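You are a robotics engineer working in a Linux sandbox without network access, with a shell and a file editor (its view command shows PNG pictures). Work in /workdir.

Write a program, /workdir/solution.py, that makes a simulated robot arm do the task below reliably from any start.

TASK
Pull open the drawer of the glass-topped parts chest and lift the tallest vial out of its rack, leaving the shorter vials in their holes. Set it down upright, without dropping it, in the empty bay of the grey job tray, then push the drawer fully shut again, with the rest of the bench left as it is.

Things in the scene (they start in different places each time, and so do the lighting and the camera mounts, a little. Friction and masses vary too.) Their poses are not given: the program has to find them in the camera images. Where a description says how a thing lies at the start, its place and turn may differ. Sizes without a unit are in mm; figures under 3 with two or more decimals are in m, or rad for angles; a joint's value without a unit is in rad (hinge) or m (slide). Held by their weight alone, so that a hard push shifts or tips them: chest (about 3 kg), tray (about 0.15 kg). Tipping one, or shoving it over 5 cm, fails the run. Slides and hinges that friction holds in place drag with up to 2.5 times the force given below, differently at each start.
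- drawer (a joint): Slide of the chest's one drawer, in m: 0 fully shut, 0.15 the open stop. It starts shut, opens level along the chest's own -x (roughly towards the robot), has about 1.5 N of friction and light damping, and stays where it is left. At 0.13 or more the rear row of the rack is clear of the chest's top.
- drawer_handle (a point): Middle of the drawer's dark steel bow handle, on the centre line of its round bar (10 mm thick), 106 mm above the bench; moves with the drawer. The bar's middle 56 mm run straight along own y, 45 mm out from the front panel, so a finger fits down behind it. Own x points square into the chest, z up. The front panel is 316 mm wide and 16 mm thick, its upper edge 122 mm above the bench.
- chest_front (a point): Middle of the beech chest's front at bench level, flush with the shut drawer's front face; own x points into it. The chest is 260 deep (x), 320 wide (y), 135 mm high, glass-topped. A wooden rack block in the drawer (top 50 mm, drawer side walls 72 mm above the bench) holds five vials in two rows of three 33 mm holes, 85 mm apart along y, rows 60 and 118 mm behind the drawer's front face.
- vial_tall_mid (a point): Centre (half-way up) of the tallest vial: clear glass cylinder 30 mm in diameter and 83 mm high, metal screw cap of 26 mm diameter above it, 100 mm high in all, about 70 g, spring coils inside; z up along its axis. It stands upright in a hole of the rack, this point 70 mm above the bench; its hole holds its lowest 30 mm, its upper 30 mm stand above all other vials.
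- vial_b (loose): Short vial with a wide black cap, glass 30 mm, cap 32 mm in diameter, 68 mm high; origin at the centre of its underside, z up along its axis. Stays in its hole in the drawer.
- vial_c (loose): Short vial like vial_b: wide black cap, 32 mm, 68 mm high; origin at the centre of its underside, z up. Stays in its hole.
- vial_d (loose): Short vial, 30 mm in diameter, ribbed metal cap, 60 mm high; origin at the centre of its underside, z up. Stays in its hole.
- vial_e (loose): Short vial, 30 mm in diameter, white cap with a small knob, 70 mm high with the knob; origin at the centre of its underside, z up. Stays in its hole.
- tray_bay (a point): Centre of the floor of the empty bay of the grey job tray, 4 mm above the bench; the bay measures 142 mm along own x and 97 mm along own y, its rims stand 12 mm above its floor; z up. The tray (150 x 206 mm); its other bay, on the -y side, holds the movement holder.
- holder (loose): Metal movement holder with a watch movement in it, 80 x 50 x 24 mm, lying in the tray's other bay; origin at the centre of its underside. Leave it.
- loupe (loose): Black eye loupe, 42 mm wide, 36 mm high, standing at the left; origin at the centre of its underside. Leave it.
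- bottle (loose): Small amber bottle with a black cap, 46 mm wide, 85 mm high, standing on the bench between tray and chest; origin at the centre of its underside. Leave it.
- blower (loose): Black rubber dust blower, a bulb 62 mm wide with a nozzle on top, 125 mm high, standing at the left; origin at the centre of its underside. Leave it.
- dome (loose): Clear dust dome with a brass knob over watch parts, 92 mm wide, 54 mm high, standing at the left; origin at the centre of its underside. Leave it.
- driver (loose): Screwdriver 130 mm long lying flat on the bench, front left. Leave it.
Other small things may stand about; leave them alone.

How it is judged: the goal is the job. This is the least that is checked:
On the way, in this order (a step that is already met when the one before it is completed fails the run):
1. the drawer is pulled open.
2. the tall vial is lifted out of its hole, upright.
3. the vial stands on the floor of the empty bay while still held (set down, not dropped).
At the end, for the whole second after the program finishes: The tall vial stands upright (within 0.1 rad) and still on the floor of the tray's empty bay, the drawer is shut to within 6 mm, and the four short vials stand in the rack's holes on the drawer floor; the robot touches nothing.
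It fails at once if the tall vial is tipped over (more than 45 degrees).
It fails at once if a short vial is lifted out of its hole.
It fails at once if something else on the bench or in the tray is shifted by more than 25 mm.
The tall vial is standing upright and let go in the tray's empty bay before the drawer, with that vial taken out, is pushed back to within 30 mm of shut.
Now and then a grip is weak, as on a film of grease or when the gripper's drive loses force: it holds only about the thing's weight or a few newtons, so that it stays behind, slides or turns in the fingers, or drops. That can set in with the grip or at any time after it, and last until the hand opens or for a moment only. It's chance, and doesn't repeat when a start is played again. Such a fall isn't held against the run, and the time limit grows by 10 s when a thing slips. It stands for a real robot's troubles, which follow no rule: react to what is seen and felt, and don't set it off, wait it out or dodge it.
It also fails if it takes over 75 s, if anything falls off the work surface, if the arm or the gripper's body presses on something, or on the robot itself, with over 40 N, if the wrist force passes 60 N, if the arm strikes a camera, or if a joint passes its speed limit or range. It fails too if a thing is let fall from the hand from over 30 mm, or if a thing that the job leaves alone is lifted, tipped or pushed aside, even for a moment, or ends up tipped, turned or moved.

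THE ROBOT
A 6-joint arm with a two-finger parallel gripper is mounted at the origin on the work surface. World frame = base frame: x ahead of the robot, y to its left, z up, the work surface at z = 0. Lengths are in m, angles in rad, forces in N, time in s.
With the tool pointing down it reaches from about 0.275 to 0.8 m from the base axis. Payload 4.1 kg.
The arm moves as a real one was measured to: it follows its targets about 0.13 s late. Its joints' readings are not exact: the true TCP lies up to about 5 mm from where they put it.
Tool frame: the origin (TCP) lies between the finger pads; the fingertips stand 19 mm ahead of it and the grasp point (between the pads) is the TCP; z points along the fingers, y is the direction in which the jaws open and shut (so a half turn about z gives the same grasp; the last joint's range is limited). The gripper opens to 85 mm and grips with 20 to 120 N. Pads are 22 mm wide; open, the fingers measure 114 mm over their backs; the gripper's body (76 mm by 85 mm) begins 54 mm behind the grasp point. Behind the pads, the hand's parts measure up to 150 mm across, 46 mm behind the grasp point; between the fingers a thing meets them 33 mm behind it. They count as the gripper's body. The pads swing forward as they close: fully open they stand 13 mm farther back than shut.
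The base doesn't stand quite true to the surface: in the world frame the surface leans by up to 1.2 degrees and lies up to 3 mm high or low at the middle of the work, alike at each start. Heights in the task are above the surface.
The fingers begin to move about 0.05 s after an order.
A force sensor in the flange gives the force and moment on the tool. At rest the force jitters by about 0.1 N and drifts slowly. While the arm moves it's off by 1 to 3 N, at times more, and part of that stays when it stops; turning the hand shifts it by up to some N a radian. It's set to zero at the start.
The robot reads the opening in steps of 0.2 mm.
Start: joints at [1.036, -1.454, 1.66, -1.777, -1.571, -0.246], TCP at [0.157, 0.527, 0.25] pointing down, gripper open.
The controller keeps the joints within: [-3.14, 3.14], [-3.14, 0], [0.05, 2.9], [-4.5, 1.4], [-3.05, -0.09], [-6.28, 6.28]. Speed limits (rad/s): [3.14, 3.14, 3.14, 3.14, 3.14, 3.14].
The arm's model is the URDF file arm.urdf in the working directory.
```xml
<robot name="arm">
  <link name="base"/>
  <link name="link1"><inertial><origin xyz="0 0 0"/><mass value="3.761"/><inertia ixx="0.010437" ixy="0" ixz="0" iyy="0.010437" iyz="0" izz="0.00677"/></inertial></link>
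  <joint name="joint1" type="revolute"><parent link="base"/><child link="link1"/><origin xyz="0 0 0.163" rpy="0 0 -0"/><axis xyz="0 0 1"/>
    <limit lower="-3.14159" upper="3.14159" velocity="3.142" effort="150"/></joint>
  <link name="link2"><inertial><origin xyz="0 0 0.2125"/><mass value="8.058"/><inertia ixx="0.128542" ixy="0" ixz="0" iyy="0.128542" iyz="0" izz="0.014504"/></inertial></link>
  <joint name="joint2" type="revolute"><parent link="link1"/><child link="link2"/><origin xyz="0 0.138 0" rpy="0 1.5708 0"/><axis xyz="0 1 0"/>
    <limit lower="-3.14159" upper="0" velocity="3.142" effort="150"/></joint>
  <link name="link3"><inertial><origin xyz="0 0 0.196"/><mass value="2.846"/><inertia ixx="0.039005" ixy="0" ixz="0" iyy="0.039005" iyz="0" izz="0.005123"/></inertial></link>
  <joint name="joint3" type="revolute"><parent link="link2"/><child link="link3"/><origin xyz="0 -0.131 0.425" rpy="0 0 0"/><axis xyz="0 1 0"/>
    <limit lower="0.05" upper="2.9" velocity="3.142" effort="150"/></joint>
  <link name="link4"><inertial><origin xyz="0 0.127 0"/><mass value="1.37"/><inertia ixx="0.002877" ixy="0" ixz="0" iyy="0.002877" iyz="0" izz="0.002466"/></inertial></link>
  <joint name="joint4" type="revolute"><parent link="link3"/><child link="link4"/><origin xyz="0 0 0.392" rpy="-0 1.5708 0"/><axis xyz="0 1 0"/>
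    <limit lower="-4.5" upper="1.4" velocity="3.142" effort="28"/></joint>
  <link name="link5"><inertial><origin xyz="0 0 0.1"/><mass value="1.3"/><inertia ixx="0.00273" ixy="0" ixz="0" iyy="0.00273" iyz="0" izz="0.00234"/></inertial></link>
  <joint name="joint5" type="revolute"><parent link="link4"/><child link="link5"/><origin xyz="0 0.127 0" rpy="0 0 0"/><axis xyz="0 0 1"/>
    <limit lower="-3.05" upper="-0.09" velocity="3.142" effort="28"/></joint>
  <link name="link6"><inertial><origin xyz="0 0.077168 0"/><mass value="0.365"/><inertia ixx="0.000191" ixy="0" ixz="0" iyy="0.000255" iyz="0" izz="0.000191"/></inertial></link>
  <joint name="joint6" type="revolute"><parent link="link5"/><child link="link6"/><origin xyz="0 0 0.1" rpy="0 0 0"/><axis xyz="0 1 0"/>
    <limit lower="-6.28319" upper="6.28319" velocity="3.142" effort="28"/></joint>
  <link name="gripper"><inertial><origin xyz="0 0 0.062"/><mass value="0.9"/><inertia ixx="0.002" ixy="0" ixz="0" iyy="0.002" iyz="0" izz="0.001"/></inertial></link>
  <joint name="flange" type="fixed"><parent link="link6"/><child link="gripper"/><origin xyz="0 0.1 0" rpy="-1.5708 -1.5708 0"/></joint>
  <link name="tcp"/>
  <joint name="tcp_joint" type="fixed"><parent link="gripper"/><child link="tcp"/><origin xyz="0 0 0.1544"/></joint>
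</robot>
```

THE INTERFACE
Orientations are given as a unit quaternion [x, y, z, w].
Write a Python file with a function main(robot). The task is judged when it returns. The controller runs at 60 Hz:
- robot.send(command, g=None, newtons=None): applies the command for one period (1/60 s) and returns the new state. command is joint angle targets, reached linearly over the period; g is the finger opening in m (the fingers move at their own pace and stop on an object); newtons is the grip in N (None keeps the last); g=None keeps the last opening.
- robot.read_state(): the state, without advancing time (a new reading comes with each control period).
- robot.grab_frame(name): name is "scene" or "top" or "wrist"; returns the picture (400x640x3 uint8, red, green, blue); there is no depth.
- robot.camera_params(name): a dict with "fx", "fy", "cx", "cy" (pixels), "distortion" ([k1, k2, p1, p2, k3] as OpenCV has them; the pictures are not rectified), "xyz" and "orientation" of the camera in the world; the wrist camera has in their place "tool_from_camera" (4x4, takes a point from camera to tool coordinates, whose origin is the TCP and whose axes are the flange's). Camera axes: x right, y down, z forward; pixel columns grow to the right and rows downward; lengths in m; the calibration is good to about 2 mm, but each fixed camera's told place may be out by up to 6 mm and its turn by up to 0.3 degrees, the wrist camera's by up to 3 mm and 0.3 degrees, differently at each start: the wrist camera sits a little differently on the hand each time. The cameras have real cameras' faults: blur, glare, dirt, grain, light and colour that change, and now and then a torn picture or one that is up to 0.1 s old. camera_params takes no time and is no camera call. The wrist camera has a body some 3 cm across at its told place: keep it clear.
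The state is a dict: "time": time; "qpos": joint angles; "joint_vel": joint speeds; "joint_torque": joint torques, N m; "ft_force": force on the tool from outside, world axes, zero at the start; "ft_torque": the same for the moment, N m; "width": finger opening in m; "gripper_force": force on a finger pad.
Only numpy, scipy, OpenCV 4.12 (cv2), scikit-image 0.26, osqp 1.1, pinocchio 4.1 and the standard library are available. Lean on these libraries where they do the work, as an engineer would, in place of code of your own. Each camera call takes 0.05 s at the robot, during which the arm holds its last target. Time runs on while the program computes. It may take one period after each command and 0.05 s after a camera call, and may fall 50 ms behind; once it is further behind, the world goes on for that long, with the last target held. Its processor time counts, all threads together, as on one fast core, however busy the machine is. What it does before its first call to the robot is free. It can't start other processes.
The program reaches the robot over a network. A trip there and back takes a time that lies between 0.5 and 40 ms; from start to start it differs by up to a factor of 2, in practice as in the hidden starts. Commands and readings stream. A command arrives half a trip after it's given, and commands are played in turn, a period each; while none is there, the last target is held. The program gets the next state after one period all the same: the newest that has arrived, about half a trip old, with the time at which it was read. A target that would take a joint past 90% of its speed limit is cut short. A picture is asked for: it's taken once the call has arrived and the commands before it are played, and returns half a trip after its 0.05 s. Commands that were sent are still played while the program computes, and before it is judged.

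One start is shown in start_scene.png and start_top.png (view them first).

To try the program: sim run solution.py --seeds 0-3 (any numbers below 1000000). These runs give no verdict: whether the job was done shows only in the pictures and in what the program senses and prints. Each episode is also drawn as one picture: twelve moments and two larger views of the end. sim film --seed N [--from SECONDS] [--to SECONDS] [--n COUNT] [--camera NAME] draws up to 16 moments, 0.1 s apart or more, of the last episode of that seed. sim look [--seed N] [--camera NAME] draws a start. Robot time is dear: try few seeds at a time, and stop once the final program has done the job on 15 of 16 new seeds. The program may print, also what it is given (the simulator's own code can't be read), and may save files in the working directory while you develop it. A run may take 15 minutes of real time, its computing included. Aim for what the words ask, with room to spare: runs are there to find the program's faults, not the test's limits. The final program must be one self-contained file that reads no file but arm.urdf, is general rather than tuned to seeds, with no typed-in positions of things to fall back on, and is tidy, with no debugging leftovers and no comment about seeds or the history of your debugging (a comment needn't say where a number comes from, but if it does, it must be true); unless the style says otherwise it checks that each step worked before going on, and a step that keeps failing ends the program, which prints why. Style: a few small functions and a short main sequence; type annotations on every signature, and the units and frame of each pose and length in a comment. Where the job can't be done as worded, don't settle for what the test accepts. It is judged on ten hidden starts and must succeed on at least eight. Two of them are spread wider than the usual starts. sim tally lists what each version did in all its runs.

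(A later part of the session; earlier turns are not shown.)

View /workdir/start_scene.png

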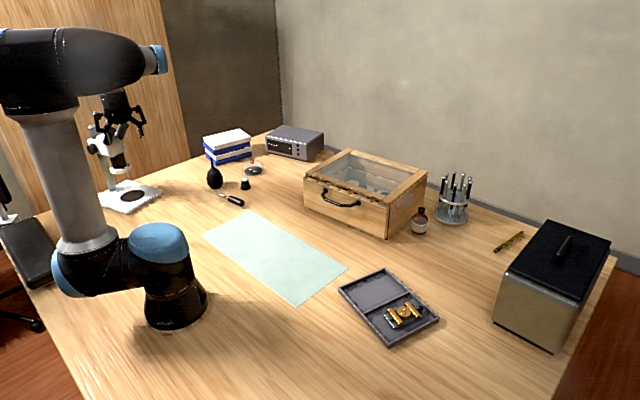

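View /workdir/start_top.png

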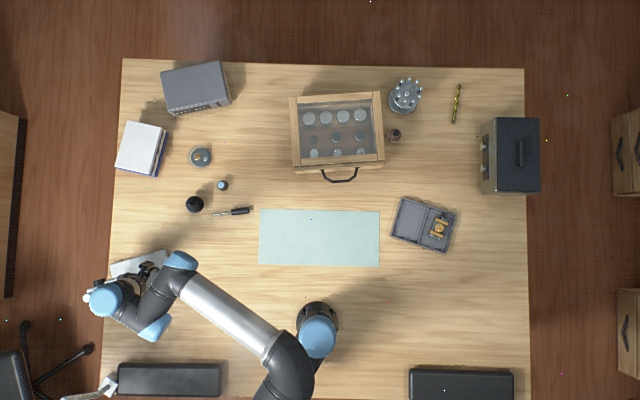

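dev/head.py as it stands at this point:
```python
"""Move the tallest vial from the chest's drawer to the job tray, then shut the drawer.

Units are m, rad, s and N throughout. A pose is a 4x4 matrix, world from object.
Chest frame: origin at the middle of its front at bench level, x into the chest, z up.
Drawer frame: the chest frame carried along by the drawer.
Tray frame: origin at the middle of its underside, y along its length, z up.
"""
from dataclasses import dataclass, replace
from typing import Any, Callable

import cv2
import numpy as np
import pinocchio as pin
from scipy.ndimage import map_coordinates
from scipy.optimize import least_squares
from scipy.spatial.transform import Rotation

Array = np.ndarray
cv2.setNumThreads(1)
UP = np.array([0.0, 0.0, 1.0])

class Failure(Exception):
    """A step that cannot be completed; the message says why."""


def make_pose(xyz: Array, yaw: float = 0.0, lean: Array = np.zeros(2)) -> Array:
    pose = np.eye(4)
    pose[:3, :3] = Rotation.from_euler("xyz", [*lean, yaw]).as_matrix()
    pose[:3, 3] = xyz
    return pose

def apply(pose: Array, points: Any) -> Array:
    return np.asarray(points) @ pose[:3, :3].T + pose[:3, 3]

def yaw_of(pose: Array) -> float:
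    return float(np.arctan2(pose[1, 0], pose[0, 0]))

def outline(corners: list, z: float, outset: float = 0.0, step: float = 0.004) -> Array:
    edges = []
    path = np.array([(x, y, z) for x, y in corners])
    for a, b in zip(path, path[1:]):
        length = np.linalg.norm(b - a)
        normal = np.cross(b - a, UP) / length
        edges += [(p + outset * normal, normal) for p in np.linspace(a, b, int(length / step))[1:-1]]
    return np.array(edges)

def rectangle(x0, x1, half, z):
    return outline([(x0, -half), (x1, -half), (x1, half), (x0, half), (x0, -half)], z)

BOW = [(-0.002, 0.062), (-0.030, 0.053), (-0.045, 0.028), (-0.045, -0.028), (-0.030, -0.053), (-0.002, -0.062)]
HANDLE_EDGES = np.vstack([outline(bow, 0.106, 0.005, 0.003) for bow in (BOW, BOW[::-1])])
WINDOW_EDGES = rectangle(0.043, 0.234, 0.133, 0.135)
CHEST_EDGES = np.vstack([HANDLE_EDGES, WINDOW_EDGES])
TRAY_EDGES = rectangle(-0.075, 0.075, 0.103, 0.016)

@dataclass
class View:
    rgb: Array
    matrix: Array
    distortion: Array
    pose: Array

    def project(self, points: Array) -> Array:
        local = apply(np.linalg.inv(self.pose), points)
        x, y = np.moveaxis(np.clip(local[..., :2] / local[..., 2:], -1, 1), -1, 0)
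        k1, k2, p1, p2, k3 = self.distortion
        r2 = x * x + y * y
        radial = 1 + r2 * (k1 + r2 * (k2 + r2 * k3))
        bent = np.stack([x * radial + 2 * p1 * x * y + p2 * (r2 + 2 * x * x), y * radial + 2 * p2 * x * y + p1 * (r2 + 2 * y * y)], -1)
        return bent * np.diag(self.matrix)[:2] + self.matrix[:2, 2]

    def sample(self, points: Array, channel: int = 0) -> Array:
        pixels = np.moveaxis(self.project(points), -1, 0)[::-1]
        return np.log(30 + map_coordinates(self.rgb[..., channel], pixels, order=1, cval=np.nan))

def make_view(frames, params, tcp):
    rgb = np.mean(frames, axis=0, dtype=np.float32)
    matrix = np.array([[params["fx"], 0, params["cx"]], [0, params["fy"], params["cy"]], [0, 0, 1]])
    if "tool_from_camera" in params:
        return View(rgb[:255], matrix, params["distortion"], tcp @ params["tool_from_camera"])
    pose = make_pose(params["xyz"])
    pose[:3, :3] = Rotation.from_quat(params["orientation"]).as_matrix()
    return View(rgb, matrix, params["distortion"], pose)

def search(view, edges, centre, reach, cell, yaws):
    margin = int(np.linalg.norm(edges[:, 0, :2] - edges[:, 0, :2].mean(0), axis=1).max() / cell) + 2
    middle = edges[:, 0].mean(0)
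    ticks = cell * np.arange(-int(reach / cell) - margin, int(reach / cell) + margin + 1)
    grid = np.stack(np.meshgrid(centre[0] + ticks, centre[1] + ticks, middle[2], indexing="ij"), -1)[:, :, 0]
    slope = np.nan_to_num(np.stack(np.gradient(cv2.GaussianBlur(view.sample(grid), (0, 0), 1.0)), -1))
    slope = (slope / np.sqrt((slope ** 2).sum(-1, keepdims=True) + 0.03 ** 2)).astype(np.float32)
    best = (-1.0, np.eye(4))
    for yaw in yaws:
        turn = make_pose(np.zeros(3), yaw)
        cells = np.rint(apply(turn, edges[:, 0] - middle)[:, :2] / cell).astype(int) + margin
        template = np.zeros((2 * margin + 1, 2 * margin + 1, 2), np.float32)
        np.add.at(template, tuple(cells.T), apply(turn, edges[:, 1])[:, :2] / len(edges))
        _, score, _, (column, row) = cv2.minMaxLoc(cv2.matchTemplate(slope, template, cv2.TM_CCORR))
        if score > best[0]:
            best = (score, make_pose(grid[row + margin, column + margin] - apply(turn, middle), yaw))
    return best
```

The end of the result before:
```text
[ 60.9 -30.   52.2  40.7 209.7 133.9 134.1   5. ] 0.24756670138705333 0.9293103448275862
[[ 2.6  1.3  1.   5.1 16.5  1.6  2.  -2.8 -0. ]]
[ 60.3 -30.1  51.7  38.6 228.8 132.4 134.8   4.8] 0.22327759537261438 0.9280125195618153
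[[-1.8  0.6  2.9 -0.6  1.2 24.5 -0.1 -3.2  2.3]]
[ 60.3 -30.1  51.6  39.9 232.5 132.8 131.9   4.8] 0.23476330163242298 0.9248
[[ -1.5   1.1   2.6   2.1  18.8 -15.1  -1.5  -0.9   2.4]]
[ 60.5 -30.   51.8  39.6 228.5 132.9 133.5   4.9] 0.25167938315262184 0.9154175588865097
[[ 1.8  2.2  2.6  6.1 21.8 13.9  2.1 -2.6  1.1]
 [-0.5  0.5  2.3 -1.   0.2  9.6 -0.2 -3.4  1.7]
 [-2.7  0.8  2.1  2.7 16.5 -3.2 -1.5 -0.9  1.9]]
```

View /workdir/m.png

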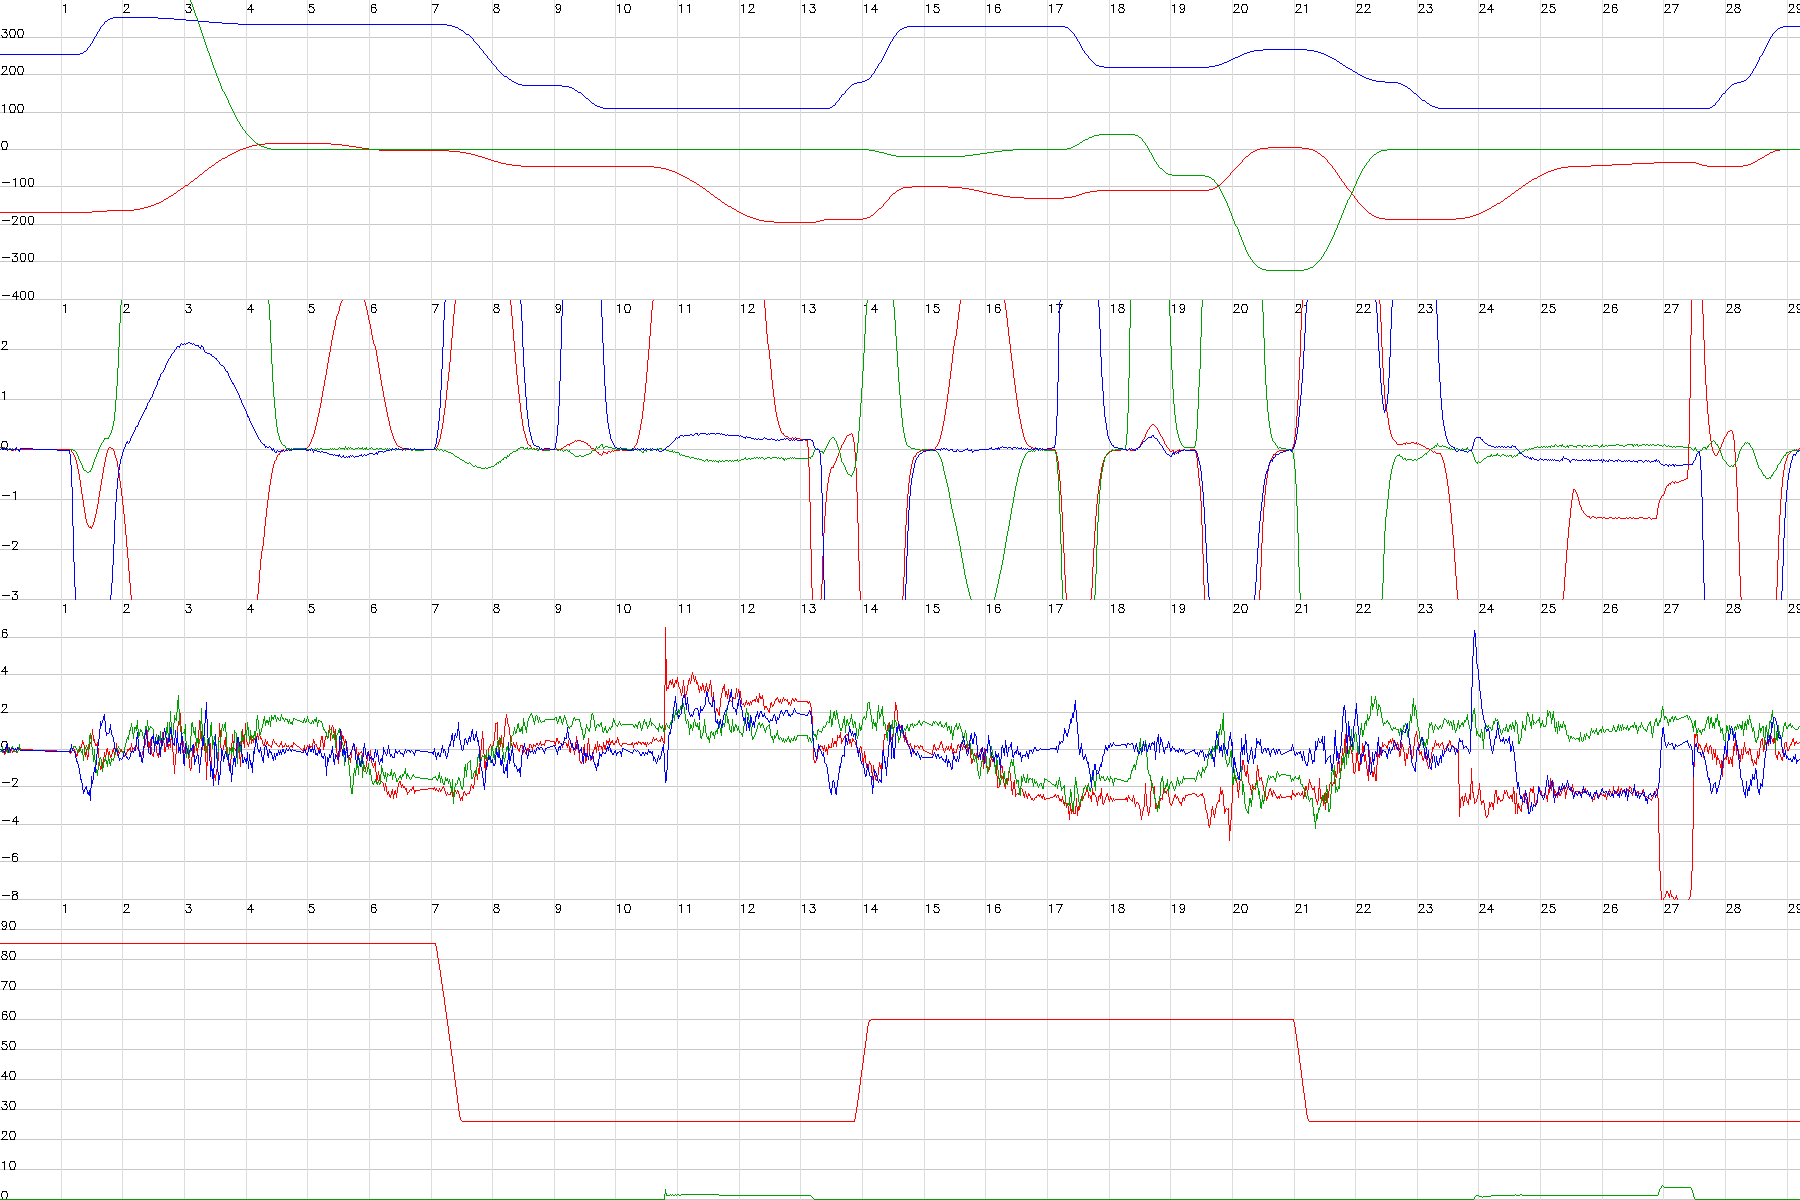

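```bash
cd /workdir; cat > solution.py <<'E'
"""Move the tallest vial from the chest's drawer to the job tray, then shut the drawer.

Units are m, rad, s and N throughout. A pose is a 4x4 matrix, world from object, and
points are in the world frame unless a comment names one of these:
  chest frame:  origin at the middle of its front at bench level, x into the chest, z up;
  drawer frame: the chest frame carried along by the drawer;
  tray frame:   origin at the middle of its underside, y along its length, z up.
The hand always points down; its yaw is the heading of the tool's x axis (the camera's side).
"""
from dataclasses import dataclass, replace
from typing import Any, Callable

import cv2
import numpy as np
import pinocchio as pin
from numpy.typing import ArrayLike
from scipy.ndimage import map_coordinates
from scipy.optimize import least_squares
from scipy.spatial.transform import Rotation

Array = np.ndarray
cv2.setNumThreads(1)

RATE = 60                        # control periods per s
UP = np.array([0.0, 0.0, 1.0])   # world z
QUARTER = np.pi / 2              # rad
TRIES = 4                        # attempts at a step before giving up
FINGER_ROW = 255                 # px, the wrist picture shows the fingers below this row

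BAR_GRIP = np.array([-0.045, 0.0, 0.110])  # m, drawer frame: TCP when astride the handle
BAR_OPENING = 0.026              # m, finger opening round the 10 mm bar
BAR_PLAY = 0.008                 # m, between the bar and either pad
DRAWER_OPEN = 0.144              # m of slide to pull to, just short of the stop
DRAWER_CLEAR = 0.136             # m of slide that frees the rear row with room to spare
DRAWER_SHUT = 0.0025             # m of slide that counts as shut
# m, drawer frame: where the top of the tall vial's cap would be in each hole
RACK_CAPS = np.array([(x, y, 0.120) for x in (0.060, 0.118) for y in (-0.085, 0.0, 0.085)])
BAY_FLOORS = np.array([(0.0, 0.0505, 0.004), (0.0, -0.0505, 0.004)])  # m, tray frame
VIAL_HEIGHT = 0.100              # m
GLASS_WIDTH = 0.030              # m
CAP_RADIUS = 0.013               # m
GRIP_DEPTH = 0.024               # m from the top of the cap down to the TCP
VIAL_OPENING = 0.056             # m, finger opening round the vial
GRIP_FORCE = 60.0                # N
CARRY_HEIGHT = 0.215             # m, world z of the TCP: the vial clears the drawer's front


class Failure(Exception):
    """A step did not work; the message says why."""


# ---------------------------------------------------------------- geometry

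def make_pose(xyz: ArrayLike, yaw: float = 0.0, roll: float = 0.0) -> Array:
    """Pose at xyz (m), rolled about x and then turned about z (rad)."""
    pose = np.eye(4)
    pose[:3, :3], pose[:3, 3] = pin.rpy.rpyToMatrix(roll, 0.0, float(yaw)), xyz
    return pose


def apply(pose: Array, points: ArrayLike) -> Array:
    """Points (m) taken from the pose's own frame to its parent frame."""
    return np.asarray(points) @ pose[:3, :3].T + pose[:3, 3]


def yaw_of(pose: Array) -> float:
    """World heading (rad) of the pose's x axis."""
    return float(np.arctan2(pose[1, 0], pose[0, 0]))


def grid(reach: float, cell: float) -> Array:
    """Level square of offsets (m), indexed [x, y], from -reach to +reach."""
    ticks = cell * np.arange(-round(reach / cell), round(reach / cell) + 1)
    return np.stack(np.broadcast_arrays(ticks[:, None], ticks, 0.0), axis=-1)


def outline(corners: list[tuple[float, float]], z: float, outset: float = 0.0) -> Array:
    """Edge model: (point, normal) pairs along a level path (m), dark on the path's left."""
    path = np.array([(x, y, z) for x, y in corners])
    edges = []
    for a, b in zip(path, path[1:]):
        length = np.linalg.norm(b - a)
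        normal = np.cross(b - a, UP) / length
        edges += [(p + outset * normal, normal) for p in np.linspace(a, b, int(length / 0.003))[1:-1]]
    return np.array(edges)


def rectangle(near: float, far: float, half: float, z: float) -> Array:
    """Edge model of a dark rectangle from x = near to far and y = -half to half (m)."""
    return outline([(near, -half), (far, -half), (far, half), (near, half), (near, -half)], z)[::2]


# m, drawer frame: centre line of the handle
BOW = [(-0.003, 0.061), (-0.030, 0.052), (-0.045, 0.028), (-0.045, -0.028), (-0.030, -0.052), (-0.003, -0.061)]
HANDLE_EDGES = np.vstack([outline(side, 0.106, 0.005) for side in (BOW, BOW[::-1])])  # m, drawer frame
CHEST_EDGES = np.vstack([HANDLE_EDGES, rectangle(0.040, 0.233, 0.133, 0.134)])  # m, chest frame: handle, glass
TRAY_EDGES = rectangle(-0.075, 0.075, 0.103, 0.016)  # m, tray frame


# ---------------------------------------------------------------- vision

@dataclass
class View:
    """A picture and the camera that took it."""
    image: Array   # log of red, green and blue, so that differences don't depend on the light
    params: dict   # intrinsics, as the robot gives them
    pose: Array    # world from camera (m)

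    def project(self, points: Array) -> Array:
        """Pixels (column, row) of world points (m)."""
        local = apply(np.linalg.inv(self.pose), points)
        x, y = np.moveaxis(local[..., :2] / local[..., 2:], -1, 0)
        return np.stack([self.params["fx"] * x + self.params["cx"], self.params["fy"] * y + self.params["cy"]], -1)

    def sample(self, points: Array, channel: int = 0) -> Array:
        """Log brightness at world points (m), NaN outside; red sets wood off best."""
        pixels = np.moveaxis(self.project(points), -1, 0)[::-1]
        return map_coordinates(self.image[..., channel], pixels, order=1, cval=np.nan)


def develop(frames: list[Array], params: dict) -> Array:
    """Mean of the frames as log brightness, with the lens distortion taken out."""
    matrix = np.array([[params["fx"], 0, params["cx"]], [0, params["fy"], params["cy"]], [0, 0, 1]])
    mean = np.mean(frames, axis=0, dtype=np.float32)
    return np.log(30 + cv2.undistort(mean, matrix, np.asarray(params["distortion"])))


def edge_map(view: View, points: Array) -> Array:
    """Brightness slope over a level grid of world points (m), saturating at length 1."""
    slope = np.nan_to_num(np.stack(np.gradient(cv2.GaussianBlur(view.sample(points), (0, 0), 1.0)), -1))
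    return (slope / np.sqrt((slope ** 2).sum(-1, keepdims=True) + 0.03 ** 2)).astype(np.float32)


def search(view: View, edges: Array, guess: Array, reach: float, cell: float, turns: Array) -> tuple[float, Array]:
    """Score (0 to 1) and pose of an edge model's best match within reach (m) and turns (rad) of a guess."""
    middle = edges[:, 0].mean(axis=0) * [1, 1, 0]
    margin = int(np.linalg.norm((edges[:, 0] - middle)[:, :2], axis=1).max() / cell) + 2
    bench = apply(guess, middle) + grid(reach + margin * cell, cell)
    levels = [(edges[edges[:, 0, 2] == z], edge_map(view, bench + z * UP)) for z in np.unique(edges[:, 0, 2])]
    matches = []
    for yaw in yaw_of(guess) + turns:
        turn, scores = make_pose(np.zeros(3), yaw), 0.0
        for level, slopes in levels:
            cells = np.rint(apply(turn, level[:, 0] - middle)[:, :2] / cell).astype(int) + margin
            template = np.zeros((2 * margin + 1, 2 * margin + 1, 2), np.float32)
            np.add.at(template, tuple(cells.T), apply(turn, level[:, 1])[:, :2] / len(edges))
            scores = scores + cv2.matchTemplate(slopes, template, cv2.TM_CCORR)
        _, score, _, (column, row) = cv2.minMaxLoc(scores)
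        matches.append((score, make_pose(bench[row + margin, column + margin] - apply(turn, middle), yaw)))
    return max(matches, key=lambda match: match[0])


def match_edges(view: View, edges: Array, pose: Array, reach: float) -> tuple[Array, Array, Array]:
    """Model points (m) with an edge within reach (m), and that edge's pixels and picture normals."""
    normals = edges[:, 1:] @ pose[:3, :3].T
    probes = apply(pose, edges[:, :1]) + np.arange(-reach, reach, 0.0002)[:, None] * normals
    rise = view.sample(probes + 0.0008 * normals) - view.sample(probes - 0.0008 * normals)
    seen = rise.max(axis=1) > 0.06
    found = probes[seen, rise[seen].argmax(axis=1)]
    pixels = view.project(found)
    along = view.project(found + 0.001 * np.cross(UP, normals[seen, 0])) - pixels
    return edges[seen, 0], pixels, along[:, ::-1] * [1, -1] / np.linalg.norm(along, axis=1, keepdims=True)


def refine(views: list[View], edges: Array, guess: Array, name: str) -> tuple[Array, Array]:
    """Fitted pose of an edge model, and the error in the camera's place (m, camera frame).

    That error shows only if the views were taken at different yaws of the hand.
    """
    def unpack(x: Array) -> tuple[Array, list[View]]:
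        return guess @ make_pose(x[:3], x[3]), [replace(v, pose=v.pose @ make_pose(x[4:])) for v in views]

    def misfit(x: Array) -> Array:
        pose, moved = unpack(x)
        gaps = [((view.project(apply(pose, points)) - pixels) * normals).sum(axis=1)
                for view, (points, pixels, normals) in zip(moved, matches)]
        return np.concatenate([*gaps, x[4:] / 0.002])

    x = np.zeros(7)
    for reach in (0.006, 0.003, 0.002):  # m
        pose, moved = unpack(x)
        matches = [match_edges(view, edges, pose, reach) for view in moved]
        fit = least_squares(misfit, x, loss="soft_l1", f_scale=150 * reach, x_scale=0.01, max_nfev=15)
        x = fit.x
    if np.count_nonzero(np.abs(fit.fun) < 2.0) < 0.3 * len(edges) * len(views):
        raise Failure(f"the wrist camera does not see the {name}")
    return unpack(x)[0], x[4:]


def locate(views: list[View], edges: Array, guess: Array, reach: float, name: str) -> tuple[Array, Array]:
    """As refine, for a guess that may be out by reach (m)."""
    _, pose = search(views[0], edges, guess, reach, 0.002, np.radians(np.arange(-4.5, 5, 1.5)))
    return refine(views, edges, pose, name)


def cap_scores(views: list[View], centres: Array) -> Array:
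    """How much (0 to 1) each world point (m) looks, in all views, like the top of the metal cap."""
    angles = np.linspace(0, 2 * np.pi, 28, endpoint=False)
    spokes = np.stack([np.cos(angles), np.sin(angles), 0 * angles], axis=-1)
    rings = centres[:, None] + (CAP_RADIUS + np.array([-0.0015, 0.0015]))[:, None, None, None] * spokes
    scores = []
    for view in views:
        red, blue = view.sample(rings, 0), view.sample(rings, 2)
        brighter = blue[0] - blue[1]
        greyer = brighter - (red[0] - red[1])
        scores.append(np.nan_to_num(np.tanh((brighter + greyer) / 0.25)).mean(axis=1))
    return np.mean(scores, axis=0)


def best_cap(views: list[View], guess: Array, reach: float) -> tuple[float, Array]:
    """Score and world point (m) of the likeliest cap top within reach (m) of a guess, level with it."""
    centres = guess + grid(reach, 0.0007).reshape(-1, 3)
    scores = cap_scores(views, centres)
    return float(scores.max()), centres[scores > scores.max() - 0.03].mean(axis=0)


# ---------------------------------------------------------------- the arm

class Arm:
    """Straight-line motion and sensing, with the hand pointing down."""

    def __init__(self, robot: Any) -> None:
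        self.model = pin.buildModelFromUrdf("arm.urdf")
        self.data, self.frame = self.model.createData(), self.model.getFrameId("tcp")
        self.robot, self.state = robot, robot.read_state()
        self.joints = np.array(self.state["qpos"])                  # rad, last target
        self.xyz, self.yaw = self.tcp()[:3, 3], yaw_of(self.tcp())  # m and rad, last target in the world
        self.forces = [self.state["ft_force"]]                      # N, world axes, one per period
        self.camera_error = np.zeros(3)                             # m, wrist camera frame

    def forward(self, joints: Array) -> pin.SE3:
        """TCP pose at the given joint angles (rad)."""
        pin.framesForwardKinematics(self.model, self.data, joints)
        return self.data.oMf[self.frame].copy()

    def tcp(self) -> Array:
        """Measured TCP pose."""
        return self.forward(np.array(self.state["qpos"])).homogeneous

    def step(self, xyz: Array, yaw: float) -> None:
        """Command a nearby TCP point (m) and yaw (rad) for one period."""
        goal = pin.SE3(make_pose(xyz, yaw, np.pi))
        for _ in range(3):
            error = pin.log6(self.forward(self.joints).actInv(goal)).vector
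            jacobian = pin.computeFrameJacobian(self.model, self.data, self.joints, self.frame)
            self.joints = self.joints + np.linalg.solve(jacobian, error)
        self.xyz, self.yaw, self.state = xyz, yaw, self.robot.send(self.joints)
        self.forces.append(self.state["ft_force"])

    def wait(self, seconds: float) -> None:
        """Hold the last target."""
        for _ in range(round(seconds * RATE)):
            self.step(self.xyz, self.yaw)

    def fingers(self, opening: float, newtons: float = GRIP_FORCE) -> None:
        """Order a finger opening (m) without waiting for it."""
        self.state = self.robot.send(self.joints, opening, newtons)

    def force(self, periods: int = 3) -> Array:
        """Force on the tool (N, world axes), the median of the last periods."""
        return np.median(self.forces[-periods:], axis=0)

    def move(self, xyz: Array, yaw: float | None = None, speed: float = 0.6, accel: float = 1.5,
             check: Callable[["Arm"], None] | None = None) -> None:
        """Minimum-jerk move to xyz (m) and yaw (rad) within speed (m/s) and accel (m/s2)."""
        start, start_yaw, rest = self.xyz, self.yaw, self.force()
        turn = 0.0 if yaw is None else yaw - start_yaw
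        distance = np.linalg.norm(xyz - start)
        seconds = max(1.9 * distance / speed, np.sqrt(5.8 * distance / accel), 0.95 * abs(turn), 0.2)
        for u in np.linspace(0, 1, int(seconds * RATE) + 1)[1:]:
            share = u ** 3 * (10 - 15 * u + 6 * u * u)
            self.step(start + share * (xyz - start), start_yaw + share * turn)
            if np.linalg.norm(self.force()) > np.linalg.norm(rest) + 14.0:
                self.step(self.tcp()[:3, 3], self.yaw)
                raise Failure("the hand met an obstacle")
            if check:
                check(self)

    def touch(self, direction: Array, distance: float, speed: float,
              check: Callable[["Arm"], None] | None = None) -> bool:
        """Creep up to distance (m) along a world direction at speed (m/s); True if it met resistance."""
        self.wait(0.4)
        for _ in range(int(distance / speed * RATE)):
            self.step(self.xyz + direction * speed / RATE, self.yaw)
            if (self.force(30) - self.force()) @ direction > 2.5:
                self.step(self.tcp()[:3, 3] - 0.0002 * direction, self.yaw)
                self.wait(0.25)
                return True
            if check:
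                check(self)
        return False

    def look(self) -> View:
        """Wrist picture, without the fingers, once the arm has settled."""
        self.wait(0.35)
        frames = [self.robot.grab_frame("wrist") for _ in range(2)]
        self.state, params = self.robot.read_state(), self.robot.camera_params("wrist")
        pose = self.tcp() @ params["tool_from_camera"] @ make_pose(self.camera_error)
        return View(develop(frames, params)[:FINGER_ROW], params, pose)

    def look_from(self, frame: Array, xyz: ArrayLike, turn: float = 0.0) -> View:
        """Wrist picture with the TCP at xyz (m) and the hand at turn (rad), both in the given frame."""
        self.move(apply(frame, xyz), yaw_of(frame) + turn)
        return self.look()

    def overview(self) -> View:
        """Picture from the top camera."""
        params = self.robot.camera_params("top")
        pose = make_pose(params["xyz"])
        pose[:3, :3] = Rotation.from_quat(params["orientation"]).as_matrix()
        return View(develop([self.robot.grab_frame("top") for _ in range(3)], params), params, pose)

    def rise(self, z: float) -> None:
        """Go straight up to world height z (m), if below it."""
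        if self.xyz[2] < z:
            self.move(np.array([*self.xyz[:2], z]))


# ---------------------------------------------------------------- finding things

def survey(arm: Arm) -> tuple[Array, Array]:
    """Rough poses of the chest and the tray, searched for over all the bench ahead of the robot."""
    view, ahead = arm.overview(), make_pose([0.5, 0.0, 0.0])
    turns = np.radians(np.arange(-90, 90, 3))
    chest_score, chest = search(view, CHEST_EDGES, ahead, 0.5, 0.005, turns)
    tray_score, tray = search(view, TRAY_EDGES, ahead, 0.7, 0.005, turns)
    if min(chest_score, tray_score) < 0.45:
        raise Failure("the top camera does not see both the chest and the tray")
    return chest, tray


def find_bay(arm: Arm, rough_tray: Array) -> Array:
    """Pose of the middle of the empty bay's floor: the bay that shows no brass."""
    view = arm.look_from(rough_tray, [-0.025, 0.0, 0.28])
    tray, _ = locate([view], TRAY_EDGES, rough_tray, 0.03, "tray")
    floors = apply(tray, BAY_FLOORS[:, None, None] + grid(0.034, 0.002))
    mottle = np.nanstd(view.sample(floors, 0) - view.sample(floors, 2), axis=(1, 2))
    return tray @ make_pose(BAY_FLOORS[mottle.argmin()])


def find_chest(arm: Arm, rough_chest: Array) -> Array:
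    """Pose of the chest, from two views a quarter turn apart that also calibrate the wrist camera."""
    views = [arm.look_from(rough_chest, [-0.03, 0.0, 0.26]),
             arm.look_from(rough_chest, [-0.02, -0.035, 0.22], QUARTER)]
    chest, arm.camera_error = locate(views, CHEST_EDGES, rough_chest, 0.03, "chest")
    return chest


def measure_slide(arm: Arm, chest: Array, expected: float) -> tuple[float, Array]:
    """The drawer's slide (m) and pose, from a look at the handle; expected is a guess (m)."""
    for slide in (expected, 0.075):
        guess = chest @ make_pose([-slide, 0.0, 0.0])
        view = arm.look_from(guess, [-0.02, -0.035, 0.22], QUARTER)
        score, drawer = search(view, HANDLE_EDGES, guess, 0.09, 0.002, np.zeros(1))
        if score > 0.6:
            break
    drawer, _ = refine([view], HANDLE_EDGES, drawer, "handle")
    offset = apply(np.linalg.inv(chest), drawer[:3, 3])
    if abs(offset[1]) > 0.01:
        raise Failure("the handle is not in line with the chest")
    return float(-offset[0]), chest @ make_pose(offset)


def find_tall_vial(arm: Arm, drawer: Array) -> Array:
    """Top of the tall vial's cap (m): the only cap that two views agree to be at that height."""
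    views = [arm.look_from(drawer, [0.04, y, 0.24]) for y in (0.055, -0.09)]
    caps = sorted((best_cap(views, cap, 0.0035) for cap in apply(drawer, RACK_CAPS)), key=lambda cap: -cap[0])
    if caps[0][0] < max(0.4, caps[1][0] + 0.1):
        raise Failure("no vial stands out as the tallest")
    return caps[0][1]


# ---------------------------------------------------------------- the drawer

def straddle_handle(arm: Arm, drawer: Array) -> None:
    """Lower a finger on either side of the bar. It isn't clamped, so the slide takes no side load."""
    arm.fingers(BAR_OPENING)
    arm.move(apply(drawer, BAR_GRIP + 0.05 * UP), yaw_of(drawer) + QUARTER)
    arm.move(apply(drawer, BAR_GRIP), speed=0.12)


def leave_handle(arm: Arm, away: Array) -> None:
    """Take the pad off the bar along the world direction away, and lift the hand clear."""
    arm.move(arm.xyz + BAR_PLAY * away)
    arm.rise(0.18)


def open_drawer(arm: Arm, chest: Array) -> Array:
    """Pull the drawer out until the rack is clear of the top, and return the drawer's pose."""
    slide, drawer, inward = 0.0, chest, chest[:3, 0]
    for _ in range(TRIES):
        straddle_handle(arm, drawer)
        arm.move(arm.xyz - BAR_PLAY * inward, speed=0.04)
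        arm.move(arm.xyz - (DRAWER_OPEN - slide) * inward, speed=0.13)
        leave_handle(arm, inward)
        slide, drawer = measure_slide(arm, chest, DRAWER_OPEN)
        if slide > DRAWER_CLEAR:
            return drawer
    raise Failure(f"the drawer opens only {slide * 1000:.0f} mm")


def shut_drawer(arm: Arm, chest: Array) -> None:
    """Push the drawer in until its stop is felt, and see that it is shut."""
    inward = chest[:3, 0]
    slide, drawer = measure_slide(arm, chest, DRAWER_OPEN)
    for _ in range(TRIES):
        straddle_handle(arm, drawer)
        arm.move(arm.xyz + (BAR_PLAY + slide - 0.005) * inward, speed=0.13)
        arm.touch(inward, 0.010, 0.005)
        leave_handle(arm, -inward)
        slide, drawer = measure_slide(arm, chest, 0.0)
        if slide < DRAWER_SHUT:
            return
    raise Failure(f"the drawer stays {slide * 1000:.0f} mm open")


# ---------------------------------------------------------------- the vial

def grasp_vial(arm: Arm, cap: Array) -> None:
    arm.fingers(VIAL_OPENING)
    arm.move(cap + 0.045 * UP)
    arm.move(cap - GRIP_DEPTH * UP, speed=0.15)
    arm.look()
    arm.fingers(0.0)
    arm.wait(0.4)
    arm.look()


def move_vial(arm: Arm, cap: Array, bay: Array) -> None:
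    grasp_vial(arm, cap)
    arm.move(arm.xyz + 0.02 * UP)
    arm.look()
    arm.rise(CARRY_HEIGHT)
    arm.look()
    arm.move(np.array([*bay[:2, 3], CARRY_HEIGHT]), arm.yaw + QUARTER, accel=0.8)
    arm.move(apply(bay, (VIAL_HEIGHT - GRIP_DEPTH + 0.035) * UP))
    arm.look()
    print(arm.touch(-UP, 0.05, 0.012), arm.xyz - bay[:3, 3], arm.state["width"])
    arm.fingers(VIAL_OPENING)
    arm.look()
    arm.rise(0.18)
    here = make_pose(bay[:3, 3], arm.yaw)
    best_cap([arm.look_from(here, [-0.04, y, 0.21]) for y in (0.04, -0.07)], apply(bay, VIAL_HEIGHT * UP), 0.01)


def main(robot: Any) -> None:
    """Do the job, or print why it could not be done."""
    arm = Arm(robot)
    try:
        rough_chest, rough_tray = survey(arm)
        arm.rise(0.35)
        bay = find_bay(arm, rough_tray)
        chest = find_chest(arm, rough_chest)
        drawer = open_drawer(arm, chest)
        move_vial(arm, find_tall_vial(arm, drawer), bay)
        shut_drawer(arm, chest)
        print("Done: the tall vial stands in the tray and the drawer is shut.")
    except Failure as failure:
        print(f"Stopped: {failure}.")
E
cat > dev/tap.py <<'E'

# ---- development harness
import pickle, os
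np.set_printoptions(suppress=True,precision=1,linewidth=170)
LOG={'views':[],'s':[],'calls':[]}
class Tap:
    def __init__(s,r): s.r=r
    def __getattr__(s,n): return getattr(s.r,n)
    def send(s,q,*a):
        st=s.r.send(q,*a);LOG['s'].append((q.copy(),st));return st
    def grab_frame(s,n):
        s.last=s.r.grab_frame(n);return s.last
def _fmt(r):
    if isinstance(r,(tuple,list)): return ' | '.join(map(_fmt,r))
    if isinstance(r,np.ndarray): return f'{r[:3,3]*1e3} {np.degrees(yaw_of(r)):.1f}deg' if r.shape==(4,4) else str(r*1e3)
    return f'{r:.4f}' if isinstance(r,float) else str(r)
def _now(): return LOG['s'][-1][1]['time'] if LOG['s'] else 0
def _wrap(n,f):
    def g(*a,**k):
        r=f(*a,**k);LOG['calls'].append((n,_now(),len(LOG['views']),r))
        if n=='find_chest':LOG['chest']=r
        if n=='best_cap':print(f'{r[0]:.2f}',end=' ')
        else:print(f'{_now():.1f} {n}',_fmt(r),a[0].camera_error*1e3 if n=='find_chest' else '')
        return r
    return g
for _n in 'find_bay find_chest measure_slide find_tall_vial best_cap find_vial_near measure_sag'.split():
    if _n in globals(): globals()[_n]=_wrap(_n,globals()[_n])
Arm.touch=_wrap('touch',Arm.touch)
_look=Arm.look
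def _l(s,*a,**k):
    v=_look(s,*a,**k);LOG['views'].append((_now(),s.robot.last,v.params,v.pose,s.tcp()));return v
Arm.look=_l
_main=main
def main(robot):
    try:_main(Tap(robot))
    finally:pickle.dump(LOG,open(f'data/s{SEED}.pkl','wb'))
E
cat > dev/go.sh <<'E'
#!/bin/bash
cd /workdir
for s in "$@"; do (cat solution.py dev/tap.py $EXTRA; echo "SEED=$s") > dev/run.py; sim run dev/run.py --seeds $s | grep -v '^1 run\|printed:'; done
E
chmod +x dev/go.sh; time dev/go.sh 2 11 13
```

```text
seed 2: ran (40.81 s, 1.35 s of it while the program computed)
  peaks (forces smoothed over 0.04 s; joint_speed as a share of its limit): {'wrist_N': 13.35, 'joint_speed': 0.77}
    5.3 find_bay [ 397.7 -325.    -7.6] -13.2deg 
    8.9 find_chest [510.6 -27.    1. ] -7.6deg [-1.  -3.6 -0.2]
    14.4 measure_slide 0.1434 | [368.3  -8.7   1.6] -7.6deg 
    0.94 0.15 0.32 0.48 0.27 0.16 17.6 find_tall_vial [ 416.9 -100.2  121.6] 
    27.6 touch True 
    True [ 0.  -0.   0.1] 0.02835
    0.46 32.3 measure_slide 0.1435 | [368.3  -8.6   1.7] -7.6deg 
    37.8 touch True 
    39.3 measure_slide -0.0000 | [510.6 -27.    1.1] -7.6deg 
    Done: the tall vial stands in the tray and the drawer is shut.
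seed 2 drawn, picture: /workdir/pics/film_6_2.png
seed 11: ran (41.4 s, 1.41 s of it while the program computed)
  peaks (forces smoothed over 0.04 s; joint_speed as a share of its limit): {'wrist_N': 14.56, 'joint_speed': 0.83}
    5.2 find_bay [ 432.2 -287.8   -5.9] -14.7deg 
    8.8 find_chest [530.5 -24.2   0.1] -9.0deg [-1.6 -4.  -0.2]
    14.3 measure_slide 0.1437 | [388.4  -2.3   0.1] -9.0deg 
    0.09 0.20 0.29 0.53 0.93 0.23 17.5 find_tall_vial [505.2 -20.6 120.1] 
    28.1 touch True 
    True [ 0.  -0.   0.1] 0.02835
    0.47 32.8 measure_slide 0.1437 | [388.4  -2.3  -0.1] -9.0deg 
    38.4 touch True 
    39.9 measure_slide 0.0000 | [530.4 -24.1   0.4] -9.0deg 
    Done: the tall vial stands in the tray and the drawer is shut.
seed 11 drawn, picture: /workdir/pics/film_7_11.png
seed 13: ran (42.79 s, 1.36 s of it while the program computed)
  peaks (forces smoothed over 0.04 s; joint_speed as a share of its limit): {'wrist_N': 11.69, 'joint_speed': 0.75}
    5.6 find_bay [ 524.5 -370.9  -11.9] -9.4deg 
    9.7 find_chest [502.3 145.2   4.7] 26.2deg [-1.9 -1.  -0.2]
    15.3 measure_slide 0.1434 | [373.7  81.7   4. ] 26.2deg 
    0.36 0.26 0.96 0.54 0.25 0.09 18.4 find_tall_vial [389.4 184.  124. ] 
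    29.2 touch True 
    True [ 0.  -0.   0.1] 0.0294
    0.49 34.3 measure_slide 0.1434 | [373.6  81.9   4.2] 26.2deg 
    39.8 touch True 
    41.3 measure_slide -0.0001 | [502.4 145.2   4.4] 26.2deg 
    Done: the tall vial stands in the tray and the drawer is shut.
seed 13 drawn, picture: /workdir/pics/film_8_13.png

real	1m43.187s
user	0m0.064s
sys	0m0.022s
```

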